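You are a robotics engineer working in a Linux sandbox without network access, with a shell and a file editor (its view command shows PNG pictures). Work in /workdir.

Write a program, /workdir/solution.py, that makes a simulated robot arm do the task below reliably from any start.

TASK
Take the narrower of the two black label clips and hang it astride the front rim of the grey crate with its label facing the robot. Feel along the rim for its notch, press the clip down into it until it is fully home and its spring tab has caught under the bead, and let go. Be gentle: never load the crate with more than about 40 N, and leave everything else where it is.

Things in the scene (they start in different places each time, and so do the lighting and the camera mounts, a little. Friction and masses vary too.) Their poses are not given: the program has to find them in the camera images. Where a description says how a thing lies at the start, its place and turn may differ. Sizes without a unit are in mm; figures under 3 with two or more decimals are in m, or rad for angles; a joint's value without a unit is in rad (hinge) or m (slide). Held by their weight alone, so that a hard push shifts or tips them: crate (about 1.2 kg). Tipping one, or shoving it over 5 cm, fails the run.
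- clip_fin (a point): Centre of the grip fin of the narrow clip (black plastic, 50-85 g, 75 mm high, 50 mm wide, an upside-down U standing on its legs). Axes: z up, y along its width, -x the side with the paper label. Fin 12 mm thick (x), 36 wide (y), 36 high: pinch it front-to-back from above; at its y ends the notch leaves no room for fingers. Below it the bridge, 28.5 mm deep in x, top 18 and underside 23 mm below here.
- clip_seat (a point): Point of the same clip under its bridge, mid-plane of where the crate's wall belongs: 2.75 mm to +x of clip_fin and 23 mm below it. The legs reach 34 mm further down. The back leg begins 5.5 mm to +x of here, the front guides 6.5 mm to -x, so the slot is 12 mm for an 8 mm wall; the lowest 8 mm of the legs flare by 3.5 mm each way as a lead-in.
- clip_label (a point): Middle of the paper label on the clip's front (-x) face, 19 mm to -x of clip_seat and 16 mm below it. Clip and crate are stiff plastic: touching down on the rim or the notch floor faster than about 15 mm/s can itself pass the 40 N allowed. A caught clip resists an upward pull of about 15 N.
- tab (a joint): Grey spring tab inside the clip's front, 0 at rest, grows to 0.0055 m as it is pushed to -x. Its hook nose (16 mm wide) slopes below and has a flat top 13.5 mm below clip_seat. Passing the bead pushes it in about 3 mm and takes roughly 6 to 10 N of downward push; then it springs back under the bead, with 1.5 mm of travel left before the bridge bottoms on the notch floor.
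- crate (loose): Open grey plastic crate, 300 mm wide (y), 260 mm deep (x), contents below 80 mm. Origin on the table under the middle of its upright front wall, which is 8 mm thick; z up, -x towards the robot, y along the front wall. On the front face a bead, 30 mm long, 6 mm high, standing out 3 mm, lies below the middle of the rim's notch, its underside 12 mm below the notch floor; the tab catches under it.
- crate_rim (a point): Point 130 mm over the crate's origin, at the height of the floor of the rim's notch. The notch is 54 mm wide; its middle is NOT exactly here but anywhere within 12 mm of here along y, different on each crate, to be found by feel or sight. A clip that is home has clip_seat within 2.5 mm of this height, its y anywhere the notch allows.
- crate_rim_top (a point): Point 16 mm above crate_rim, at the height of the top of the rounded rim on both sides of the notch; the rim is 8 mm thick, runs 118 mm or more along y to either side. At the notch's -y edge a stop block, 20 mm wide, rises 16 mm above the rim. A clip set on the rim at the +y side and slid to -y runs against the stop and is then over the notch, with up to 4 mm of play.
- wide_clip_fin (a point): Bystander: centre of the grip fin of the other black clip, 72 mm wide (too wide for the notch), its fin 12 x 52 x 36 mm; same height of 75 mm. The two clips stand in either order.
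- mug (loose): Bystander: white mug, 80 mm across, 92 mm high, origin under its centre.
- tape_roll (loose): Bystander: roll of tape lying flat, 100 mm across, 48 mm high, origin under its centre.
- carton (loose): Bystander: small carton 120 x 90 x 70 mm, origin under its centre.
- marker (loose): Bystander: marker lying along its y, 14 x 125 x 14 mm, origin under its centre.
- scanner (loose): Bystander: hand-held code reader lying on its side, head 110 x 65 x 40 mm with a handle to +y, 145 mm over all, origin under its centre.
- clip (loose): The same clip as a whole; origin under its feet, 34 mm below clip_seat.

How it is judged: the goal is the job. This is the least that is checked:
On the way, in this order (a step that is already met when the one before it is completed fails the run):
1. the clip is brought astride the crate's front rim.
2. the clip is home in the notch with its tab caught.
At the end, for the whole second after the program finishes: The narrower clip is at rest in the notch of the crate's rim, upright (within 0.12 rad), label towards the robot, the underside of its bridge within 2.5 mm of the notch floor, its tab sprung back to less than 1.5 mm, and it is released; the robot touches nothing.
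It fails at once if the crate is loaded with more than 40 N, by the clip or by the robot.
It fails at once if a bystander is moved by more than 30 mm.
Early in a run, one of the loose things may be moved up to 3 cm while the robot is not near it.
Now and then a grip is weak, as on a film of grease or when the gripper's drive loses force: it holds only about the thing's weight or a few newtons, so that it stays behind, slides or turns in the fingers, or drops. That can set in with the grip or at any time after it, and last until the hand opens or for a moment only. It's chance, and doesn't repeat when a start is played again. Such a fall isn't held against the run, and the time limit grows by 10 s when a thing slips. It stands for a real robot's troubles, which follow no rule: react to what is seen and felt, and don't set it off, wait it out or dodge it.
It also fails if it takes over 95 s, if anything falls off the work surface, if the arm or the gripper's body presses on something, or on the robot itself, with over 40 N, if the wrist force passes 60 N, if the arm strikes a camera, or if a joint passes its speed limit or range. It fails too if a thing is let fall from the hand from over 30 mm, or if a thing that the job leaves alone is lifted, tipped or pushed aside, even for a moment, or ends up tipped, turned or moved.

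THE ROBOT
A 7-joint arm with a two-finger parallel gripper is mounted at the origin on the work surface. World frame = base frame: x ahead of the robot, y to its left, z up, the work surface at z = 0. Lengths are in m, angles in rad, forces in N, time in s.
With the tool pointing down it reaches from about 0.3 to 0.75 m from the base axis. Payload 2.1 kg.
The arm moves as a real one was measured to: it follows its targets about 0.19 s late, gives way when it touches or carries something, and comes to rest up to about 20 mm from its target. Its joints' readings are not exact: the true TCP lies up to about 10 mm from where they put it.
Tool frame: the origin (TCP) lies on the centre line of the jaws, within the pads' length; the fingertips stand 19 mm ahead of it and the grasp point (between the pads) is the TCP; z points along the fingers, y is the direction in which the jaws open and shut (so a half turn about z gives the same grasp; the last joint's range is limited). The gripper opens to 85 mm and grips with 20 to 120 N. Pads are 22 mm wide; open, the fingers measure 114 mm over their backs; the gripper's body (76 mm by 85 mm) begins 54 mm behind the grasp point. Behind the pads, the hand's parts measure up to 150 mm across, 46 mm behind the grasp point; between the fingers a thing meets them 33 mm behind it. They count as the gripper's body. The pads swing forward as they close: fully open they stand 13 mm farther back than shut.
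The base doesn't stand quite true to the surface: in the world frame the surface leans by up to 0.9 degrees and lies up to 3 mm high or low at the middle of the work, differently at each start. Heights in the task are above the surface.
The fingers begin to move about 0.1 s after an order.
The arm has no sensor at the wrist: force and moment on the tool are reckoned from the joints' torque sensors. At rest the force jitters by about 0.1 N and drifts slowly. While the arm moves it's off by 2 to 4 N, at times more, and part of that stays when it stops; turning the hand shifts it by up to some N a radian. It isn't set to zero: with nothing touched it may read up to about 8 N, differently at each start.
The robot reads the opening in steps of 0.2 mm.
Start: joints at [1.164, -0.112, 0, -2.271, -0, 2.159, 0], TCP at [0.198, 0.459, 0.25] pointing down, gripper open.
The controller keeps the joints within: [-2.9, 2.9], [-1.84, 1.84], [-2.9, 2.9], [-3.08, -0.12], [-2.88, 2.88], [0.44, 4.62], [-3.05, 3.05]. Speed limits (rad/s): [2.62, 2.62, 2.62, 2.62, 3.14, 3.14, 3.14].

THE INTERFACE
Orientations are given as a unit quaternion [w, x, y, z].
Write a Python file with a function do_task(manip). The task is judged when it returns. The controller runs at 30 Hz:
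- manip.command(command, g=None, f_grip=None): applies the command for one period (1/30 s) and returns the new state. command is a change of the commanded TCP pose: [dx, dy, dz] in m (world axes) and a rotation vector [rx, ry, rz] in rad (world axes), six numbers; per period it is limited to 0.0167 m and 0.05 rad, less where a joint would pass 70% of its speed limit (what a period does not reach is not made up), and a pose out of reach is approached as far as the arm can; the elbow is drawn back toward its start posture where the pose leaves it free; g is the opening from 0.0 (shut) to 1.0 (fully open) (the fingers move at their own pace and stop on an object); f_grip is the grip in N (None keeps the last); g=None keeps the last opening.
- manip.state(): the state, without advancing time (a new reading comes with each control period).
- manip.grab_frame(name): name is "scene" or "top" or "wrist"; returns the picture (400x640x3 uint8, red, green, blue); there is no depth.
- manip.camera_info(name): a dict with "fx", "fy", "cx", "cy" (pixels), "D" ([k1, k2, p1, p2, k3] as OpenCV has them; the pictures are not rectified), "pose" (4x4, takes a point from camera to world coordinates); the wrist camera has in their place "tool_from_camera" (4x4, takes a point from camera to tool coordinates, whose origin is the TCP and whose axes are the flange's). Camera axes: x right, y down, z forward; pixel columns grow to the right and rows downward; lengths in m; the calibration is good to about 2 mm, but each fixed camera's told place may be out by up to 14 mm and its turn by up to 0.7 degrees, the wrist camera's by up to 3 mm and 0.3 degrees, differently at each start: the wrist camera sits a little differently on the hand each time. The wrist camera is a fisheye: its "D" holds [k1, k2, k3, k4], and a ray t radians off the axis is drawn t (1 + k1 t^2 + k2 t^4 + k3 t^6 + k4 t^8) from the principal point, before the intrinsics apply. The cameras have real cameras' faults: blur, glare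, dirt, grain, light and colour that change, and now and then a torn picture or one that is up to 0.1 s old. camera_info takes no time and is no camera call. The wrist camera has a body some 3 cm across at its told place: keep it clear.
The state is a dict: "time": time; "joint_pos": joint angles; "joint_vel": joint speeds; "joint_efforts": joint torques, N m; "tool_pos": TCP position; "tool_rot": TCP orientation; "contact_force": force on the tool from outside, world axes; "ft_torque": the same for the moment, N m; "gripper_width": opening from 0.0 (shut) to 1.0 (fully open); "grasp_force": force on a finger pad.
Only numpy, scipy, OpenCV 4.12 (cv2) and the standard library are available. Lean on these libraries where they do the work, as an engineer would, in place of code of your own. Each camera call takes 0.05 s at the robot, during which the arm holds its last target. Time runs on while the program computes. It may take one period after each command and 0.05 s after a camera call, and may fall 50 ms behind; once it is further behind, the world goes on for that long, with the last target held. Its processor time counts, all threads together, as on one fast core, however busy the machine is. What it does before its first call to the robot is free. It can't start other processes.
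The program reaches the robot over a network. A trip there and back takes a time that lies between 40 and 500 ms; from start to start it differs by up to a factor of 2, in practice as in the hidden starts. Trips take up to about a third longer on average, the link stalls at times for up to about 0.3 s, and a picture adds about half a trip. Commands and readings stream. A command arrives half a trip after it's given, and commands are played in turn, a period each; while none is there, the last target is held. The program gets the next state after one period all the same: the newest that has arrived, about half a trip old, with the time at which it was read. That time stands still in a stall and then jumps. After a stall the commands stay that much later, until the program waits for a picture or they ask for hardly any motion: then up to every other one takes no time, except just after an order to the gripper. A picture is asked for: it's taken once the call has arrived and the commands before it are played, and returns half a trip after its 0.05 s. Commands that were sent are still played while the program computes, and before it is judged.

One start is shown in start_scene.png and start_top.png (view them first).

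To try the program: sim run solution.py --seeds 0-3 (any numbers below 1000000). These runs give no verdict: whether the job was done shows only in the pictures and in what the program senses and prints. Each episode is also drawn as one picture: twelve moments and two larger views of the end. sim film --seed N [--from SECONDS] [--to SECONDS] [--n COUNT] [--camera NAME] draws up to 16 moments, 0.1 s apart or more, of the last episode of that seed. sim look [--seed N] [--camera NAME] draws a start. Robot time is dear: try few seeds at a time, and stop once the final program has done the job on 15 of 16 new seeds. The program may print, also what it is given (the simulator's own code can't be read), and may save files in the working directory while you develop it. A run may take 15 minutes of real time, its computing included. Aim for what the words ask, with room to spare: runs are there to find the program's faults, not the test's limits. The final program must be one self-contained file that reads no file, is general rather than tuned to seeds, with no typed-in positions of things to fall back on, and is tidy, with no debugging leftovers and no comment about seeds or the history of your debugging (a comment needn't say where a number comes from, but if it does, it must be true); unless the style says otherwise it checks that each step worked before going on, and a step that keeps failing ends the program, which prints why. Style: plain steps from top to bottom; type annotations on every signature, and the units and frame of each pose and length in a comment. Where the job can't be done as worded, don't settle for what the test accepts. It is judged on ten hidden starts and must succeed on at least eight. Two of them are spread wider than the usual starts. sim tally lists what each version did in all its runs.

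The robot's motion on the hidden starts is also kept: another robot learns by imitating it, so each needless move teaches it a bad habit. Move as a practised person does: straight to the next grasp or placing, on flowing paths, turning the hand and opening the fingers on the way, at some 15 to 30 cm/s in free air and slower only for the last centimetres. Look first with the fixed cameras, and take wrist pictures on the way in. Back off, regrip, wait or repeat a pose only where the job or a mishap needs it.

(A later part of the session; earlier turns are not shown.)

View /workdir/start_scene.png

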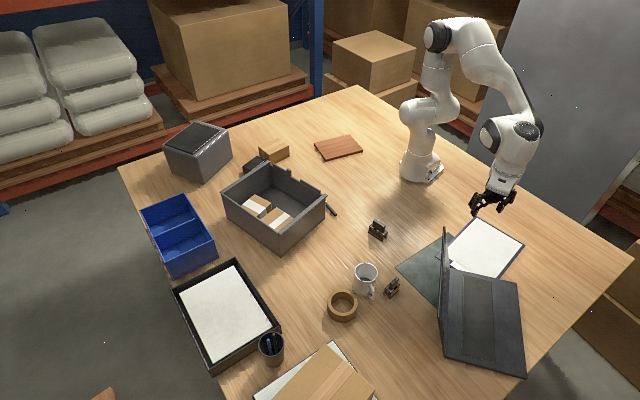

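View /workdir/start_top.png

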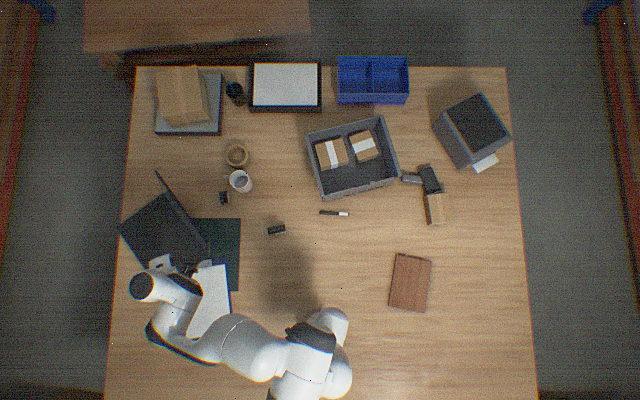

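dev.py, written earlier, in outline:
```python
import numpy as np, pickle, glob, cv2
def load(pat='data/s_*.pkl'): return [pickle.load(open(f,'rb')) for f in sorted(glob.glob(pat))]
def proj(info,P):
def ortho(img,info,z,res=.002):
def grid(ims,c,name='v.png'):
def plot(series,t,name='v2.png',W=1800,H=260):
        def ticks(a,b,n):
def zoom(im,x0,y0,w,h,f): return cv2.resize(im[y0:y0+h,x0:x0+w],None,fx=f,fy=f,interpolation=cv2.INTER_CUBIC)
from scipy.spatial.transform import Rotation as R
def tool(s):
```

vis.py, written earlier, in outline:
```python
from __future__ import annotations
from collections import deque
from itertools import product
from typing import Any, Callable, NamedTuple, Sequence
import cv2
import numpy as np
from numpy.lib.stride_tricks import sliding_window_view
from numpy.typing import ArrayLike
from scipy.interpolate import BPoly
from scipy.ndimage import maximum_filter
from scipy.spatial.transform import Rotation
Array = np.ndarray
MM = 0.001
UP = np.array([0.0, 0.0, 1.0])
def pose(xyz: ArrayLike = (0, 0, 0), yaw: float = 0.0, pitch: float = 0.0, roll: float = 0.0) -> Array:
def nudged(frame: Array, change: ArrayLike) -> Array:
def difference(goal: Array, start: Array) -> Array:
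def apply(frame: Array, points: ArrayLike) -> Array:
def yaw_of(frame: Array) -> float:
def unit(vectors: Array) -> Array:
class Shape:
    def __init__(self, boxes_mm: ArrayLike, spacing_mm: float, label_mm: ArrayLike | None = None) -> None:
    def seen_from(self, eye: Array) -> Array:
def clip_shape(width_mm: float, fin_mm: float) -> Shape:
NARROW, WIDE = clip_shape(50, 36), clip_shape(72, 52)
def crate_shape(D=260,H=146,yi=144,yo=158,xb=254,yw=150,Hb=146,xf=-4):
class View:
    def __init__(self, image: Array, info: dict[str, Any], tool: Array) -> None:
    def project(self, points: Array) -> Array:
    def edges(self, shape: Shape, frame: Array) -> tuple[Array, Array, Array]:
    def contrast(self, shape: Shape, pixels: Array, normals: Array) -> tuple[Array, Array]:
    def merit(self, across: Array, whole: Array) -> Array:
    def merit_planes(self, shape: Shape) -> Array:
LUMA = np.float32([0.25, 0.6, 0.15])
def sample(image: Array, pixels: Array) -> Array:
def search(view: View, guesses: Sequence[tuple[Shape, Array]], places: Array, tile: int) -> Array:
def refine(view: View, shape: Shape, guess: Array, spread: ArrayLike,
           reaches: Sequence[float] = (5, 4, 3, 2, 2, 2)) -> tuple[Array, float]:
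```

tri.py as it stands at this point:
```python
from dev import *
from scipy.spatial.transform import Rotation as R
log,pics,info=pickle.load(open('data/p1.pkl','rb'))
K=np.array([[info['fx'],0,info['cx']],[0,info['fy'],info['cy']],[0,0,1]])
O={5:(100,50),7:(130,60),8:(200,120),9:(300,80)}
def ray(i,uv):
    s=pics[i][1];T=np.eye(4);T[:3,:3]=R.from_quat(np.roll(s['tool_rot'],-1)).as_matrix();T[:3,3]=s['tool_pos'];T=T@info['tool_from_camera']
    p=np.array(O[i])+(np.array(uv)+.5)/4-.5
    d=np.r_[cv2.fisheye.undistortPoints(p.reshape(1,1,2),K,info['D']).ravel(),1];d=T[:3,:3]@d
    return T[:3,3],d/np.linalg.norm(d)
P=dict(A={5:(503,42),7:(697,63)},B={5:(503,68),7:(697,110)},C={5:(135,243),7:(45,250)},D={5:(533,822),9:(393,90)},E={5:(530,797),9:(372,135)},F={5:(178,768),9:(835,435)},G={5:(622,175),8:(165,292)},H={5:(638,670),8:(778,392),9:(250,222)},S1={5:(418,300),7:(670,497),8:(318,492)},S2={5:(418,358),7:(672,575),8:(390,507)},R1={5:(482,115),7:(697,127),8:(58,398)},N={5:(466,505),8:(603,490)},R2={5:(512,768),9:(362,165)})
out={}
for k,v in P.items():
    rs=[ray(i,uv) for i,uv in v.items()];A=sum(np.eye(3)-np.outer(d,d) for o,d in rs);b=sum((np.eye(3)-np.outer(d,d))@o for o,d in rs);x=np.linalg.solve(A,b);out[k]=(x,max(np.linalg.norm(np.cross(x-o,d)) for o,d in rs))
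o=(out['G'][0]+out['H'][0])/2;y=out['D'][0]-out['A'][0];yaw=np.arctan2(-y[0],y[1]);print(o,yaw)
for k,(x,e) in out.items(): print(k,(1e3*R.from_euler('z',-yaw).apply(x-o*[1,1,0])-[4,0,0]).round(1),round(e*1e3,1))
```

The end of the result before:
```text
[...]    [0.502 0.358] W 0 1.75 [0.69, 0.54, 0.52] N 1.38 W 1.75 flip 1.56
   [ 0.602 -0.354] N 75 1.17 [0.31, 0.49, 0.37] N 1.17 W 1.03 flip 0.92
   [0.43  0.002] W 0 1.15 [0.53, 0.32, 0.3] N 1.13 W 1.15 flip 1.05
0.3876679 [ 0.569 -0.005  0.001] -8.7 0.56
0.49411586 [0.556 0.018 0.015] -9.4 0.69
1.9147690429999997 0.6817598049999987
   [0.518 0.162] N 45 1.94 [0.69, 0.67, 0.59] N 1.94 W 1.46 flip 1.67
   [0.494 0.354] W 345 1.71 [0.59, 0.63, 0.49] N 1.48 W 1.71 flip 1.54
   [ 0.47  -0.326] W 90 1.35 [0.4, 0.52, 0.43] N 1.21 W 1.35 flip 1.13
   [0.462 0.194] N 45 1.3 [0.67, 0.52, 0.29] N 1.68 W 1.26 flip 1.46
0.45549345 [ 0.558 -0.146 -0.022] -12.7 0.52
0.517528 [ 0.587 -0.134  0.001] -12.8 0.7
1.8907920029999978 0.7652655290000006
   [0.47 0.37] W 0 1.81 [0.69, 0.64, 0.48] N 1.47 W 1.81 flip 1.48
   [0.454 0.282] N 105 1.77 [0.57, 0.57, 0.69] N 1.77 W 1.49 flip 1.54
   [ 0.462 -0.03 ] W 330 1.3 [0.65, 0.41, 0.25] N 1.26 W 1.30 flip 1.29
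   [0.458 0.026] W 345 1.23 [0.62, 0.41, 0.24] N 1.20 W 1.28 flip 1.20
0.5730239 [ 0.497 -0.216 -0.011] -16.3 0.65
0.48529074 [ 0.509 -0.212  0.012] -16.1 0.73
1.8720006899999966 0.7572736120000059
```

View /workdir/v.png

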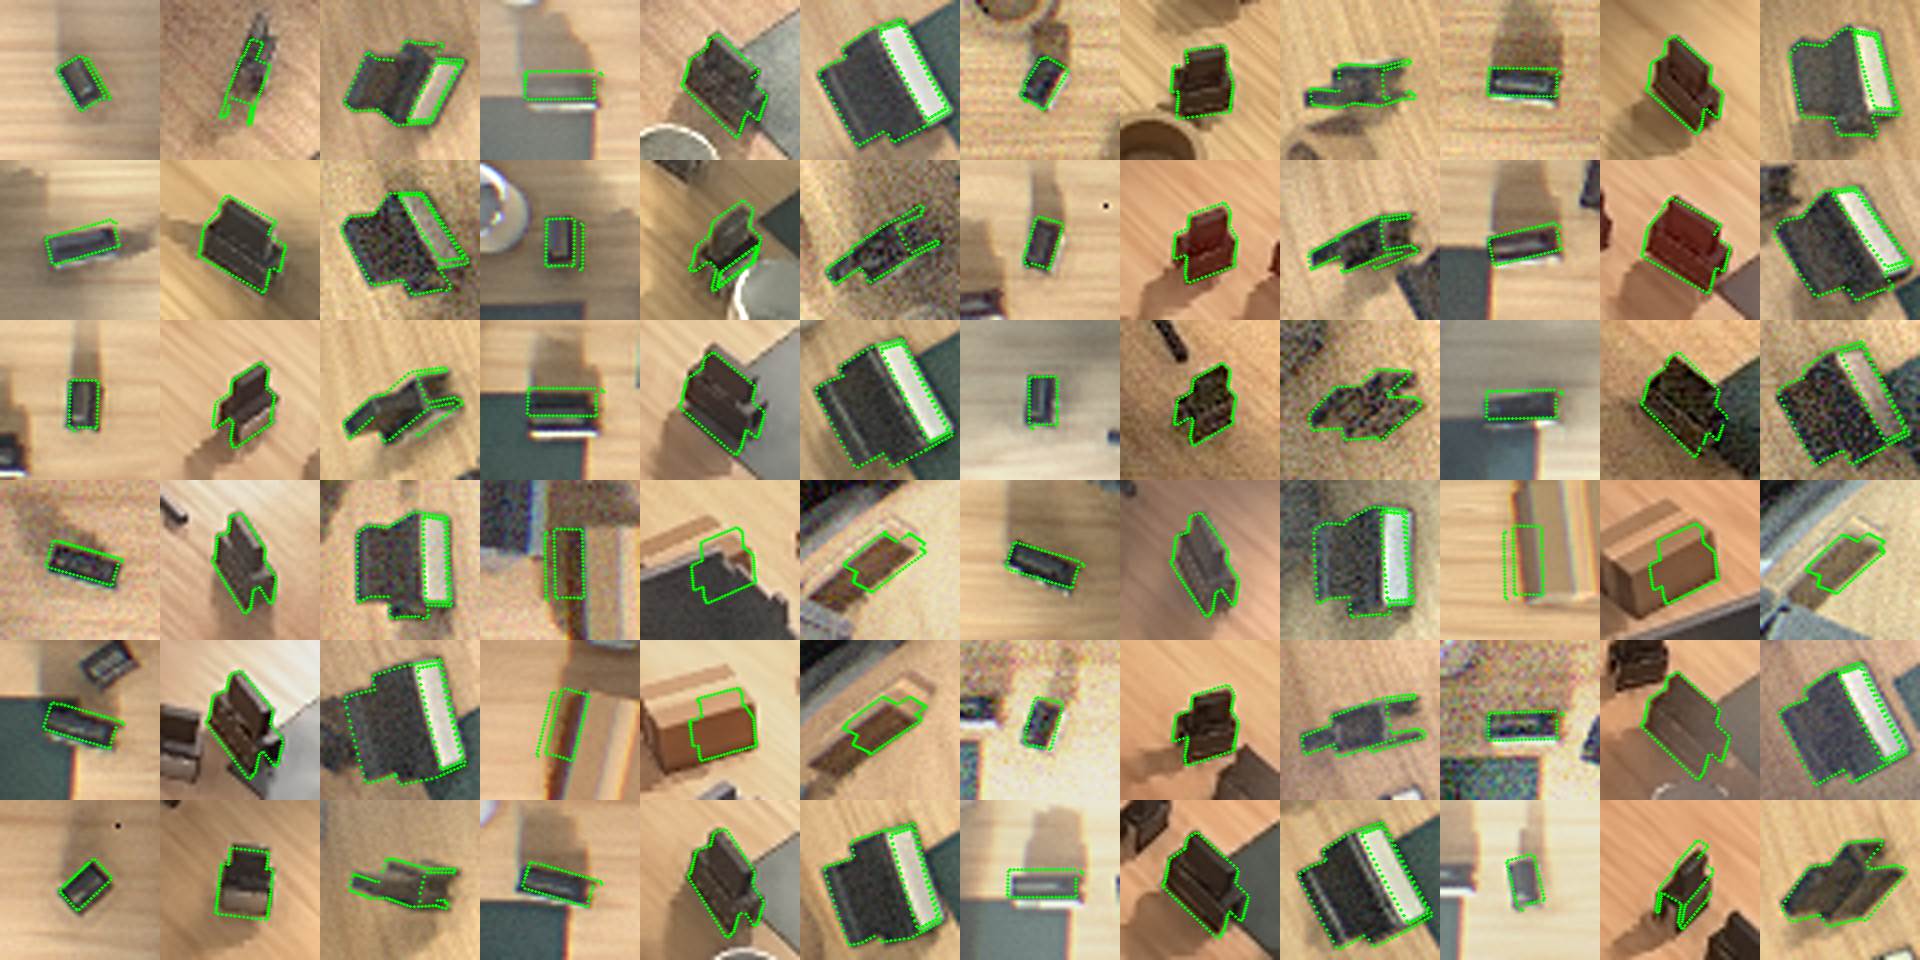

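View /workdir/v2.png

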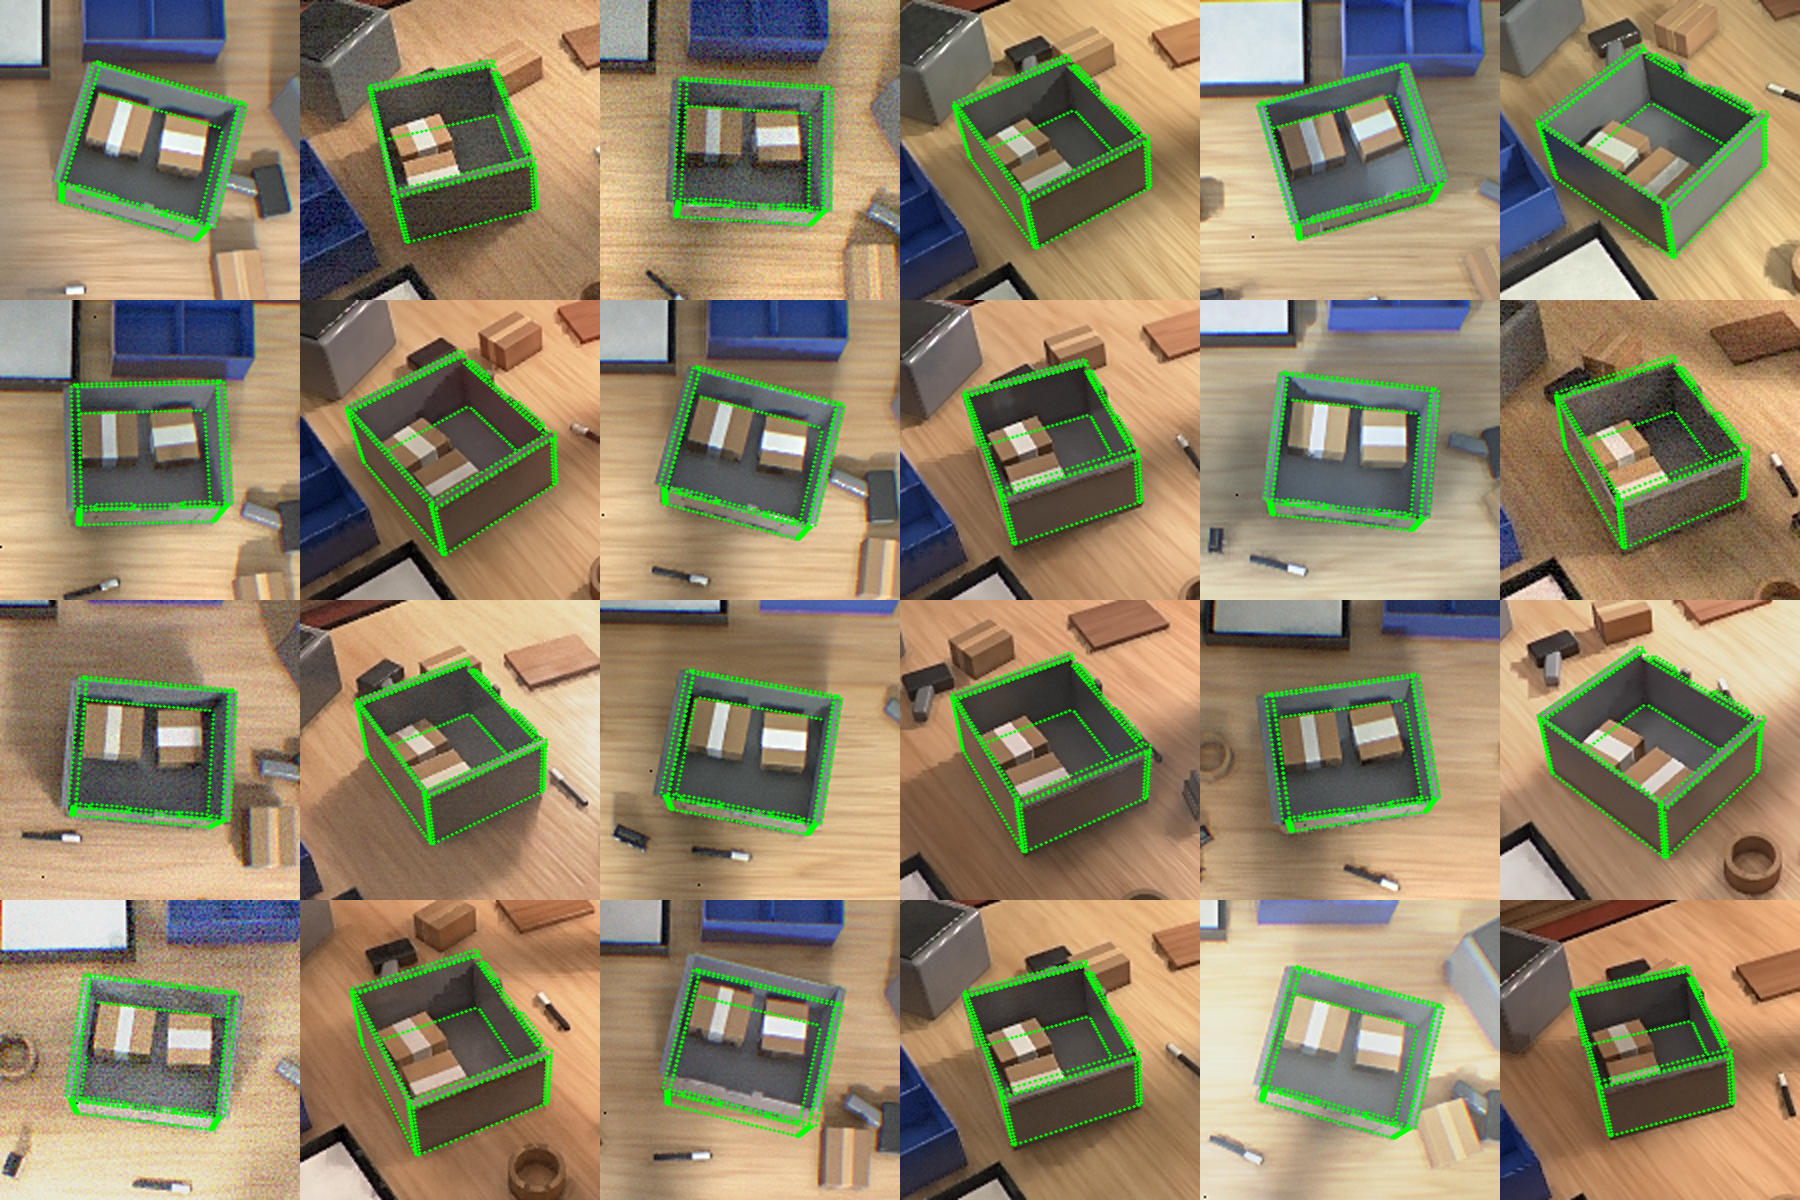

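```bash
cd /workdir; cat > t2.py <<'E'
from dev import *
from vis import *
log,pics,info=pickle.load(open('data/p1.pkl','rb'))
V=[View(pics[i][0],info,tool(pics[i][1])) for i in(5,6,7,9,0,8)]
sp=[.02,.02,.01,.01,.01,.05]
p=dict(D=260,H=146,yi=144,yo=158,xb=254,yw=150,Hb=146,xf=-4)
T=[refine(v,CRATE,pose((.605,-.17,.008),-.27),sp,(12,9,6,4,3,2,2))[0] for v in V]
def ev(p):
    s=crate_shape(**p);r=[refine(v,s,t,sp,(3,2,2,1.5,1.5)) for v,t in zip(V,T)]
    sc=0
    for v,(t,q) in zip(V[:5],r):
        _,px,n=v.edges(s,t);sc+=np.sqrt(v.contrast(s,px[:,None],n)[0]).mean()
    return sc,r
b,r=ev(p)
for it in range(4):
  for ks in [[k] for k in p]+[['H','Hb'],['D','xb'],['yi','yo']]:
    if ks==['yw']:continue
    for d in(-4,-2,-1,1,2,4):
        q=dict(p)
        for k in ks:q[k]+=d
        c,rr=ev(q)
        if c>b:b,p,r=c,q,rr
  T=[x[0] for x in r];print(b,p)
for t,q in r: print(t[:3,3].round(4),R.from_matrix(t[:3,:3]).as_euler('ZYX',True).round(2),q)
s=crate_shape(**p)
grid([show(v,[(s,t)],240,4) for v,t in zip(V[:4],T)],2)
ims=[]
for i in range(5):
    v=View(pics[i][0],info,tool(pics[i][1]));t,q=refine(v,NARROW,pose((.436,.214,.04),np.radians(-58)),[.02,.02,.01,.005,.005,.2],(12,9,6,4,3,2,2,2));print(t[:3,3].round(4),np.degrees(yaw_of(t)),q);ims.append(show(v,[(NARROW,t)],70,8))
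grid(ims,3,'v2.png')
E
OPENBLAS_NUM_THREADS=1 python3 t2.py
```

View /workdir/v.png

View /workdir/v2.png

```text
19.3000975361858 {'D': 255, 'H': 142, 'yi': 144, 'yo': 159, 'xb': 256, 'yw': 150, 'Hb': 142, 'xf': -10}
19.405167228100296 {'D': 256, 'H': 141, 'yi': 146, 'yo': 160, 'xb': 257, 'yw': 150, 'Hb': 142, 'xf': -7}
19.761878404310522 {'D': 256, 'H': 138, 'yi': 151, 'yo': 166, 'xb': 257, 'yw': 150, 'Hb': 140, 'xf': 0}
20.20427851049896 {'D': 258, 'H': 136, 'yi': 151, 'yo': 167, 'xb': 259, 'yw': 150, 'Hb': 144, 'xf': 0}
[ 0.6085 -0.1653  0.0223] [-15.56   0.3   -0.31] 0.7685612457984888
[ 0.6058 -0.1714  0.0113] [-15.01  -1.89   0.09] 0.6572121395242317
[ 0.6062 -0.1721  0.0088] [-14.63  -2.38   0.4 ] 0.6411499868692375
[ 0.6122 -0.172   0.0105] [-15.28   0.32   0.22] 0.46338310300068863
[ 0.6212 -0.1547  0.0221] [-15.39  -1.05   1.45] 0.747381995086769
[ 0.6065 -0.1739  0.0164] [-14.92   0.49   0.58] 0.4284090815930238
[0.4369 0.2104 0.0384] -57.57839990127025 0.7100276611886625
[0.4328 0.2084 0.0394] -56.96828066032385 0.7812874056096263
[0.432  0.2092 0.0394] -57.064313088103106 0.8051236868879159
[0.4287 0.2119 0.0413] -57.23880776199142 0.753048677943013
[0.4302 0.2042 0.0386] -57.287550906453674 0.7860046843340073
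```

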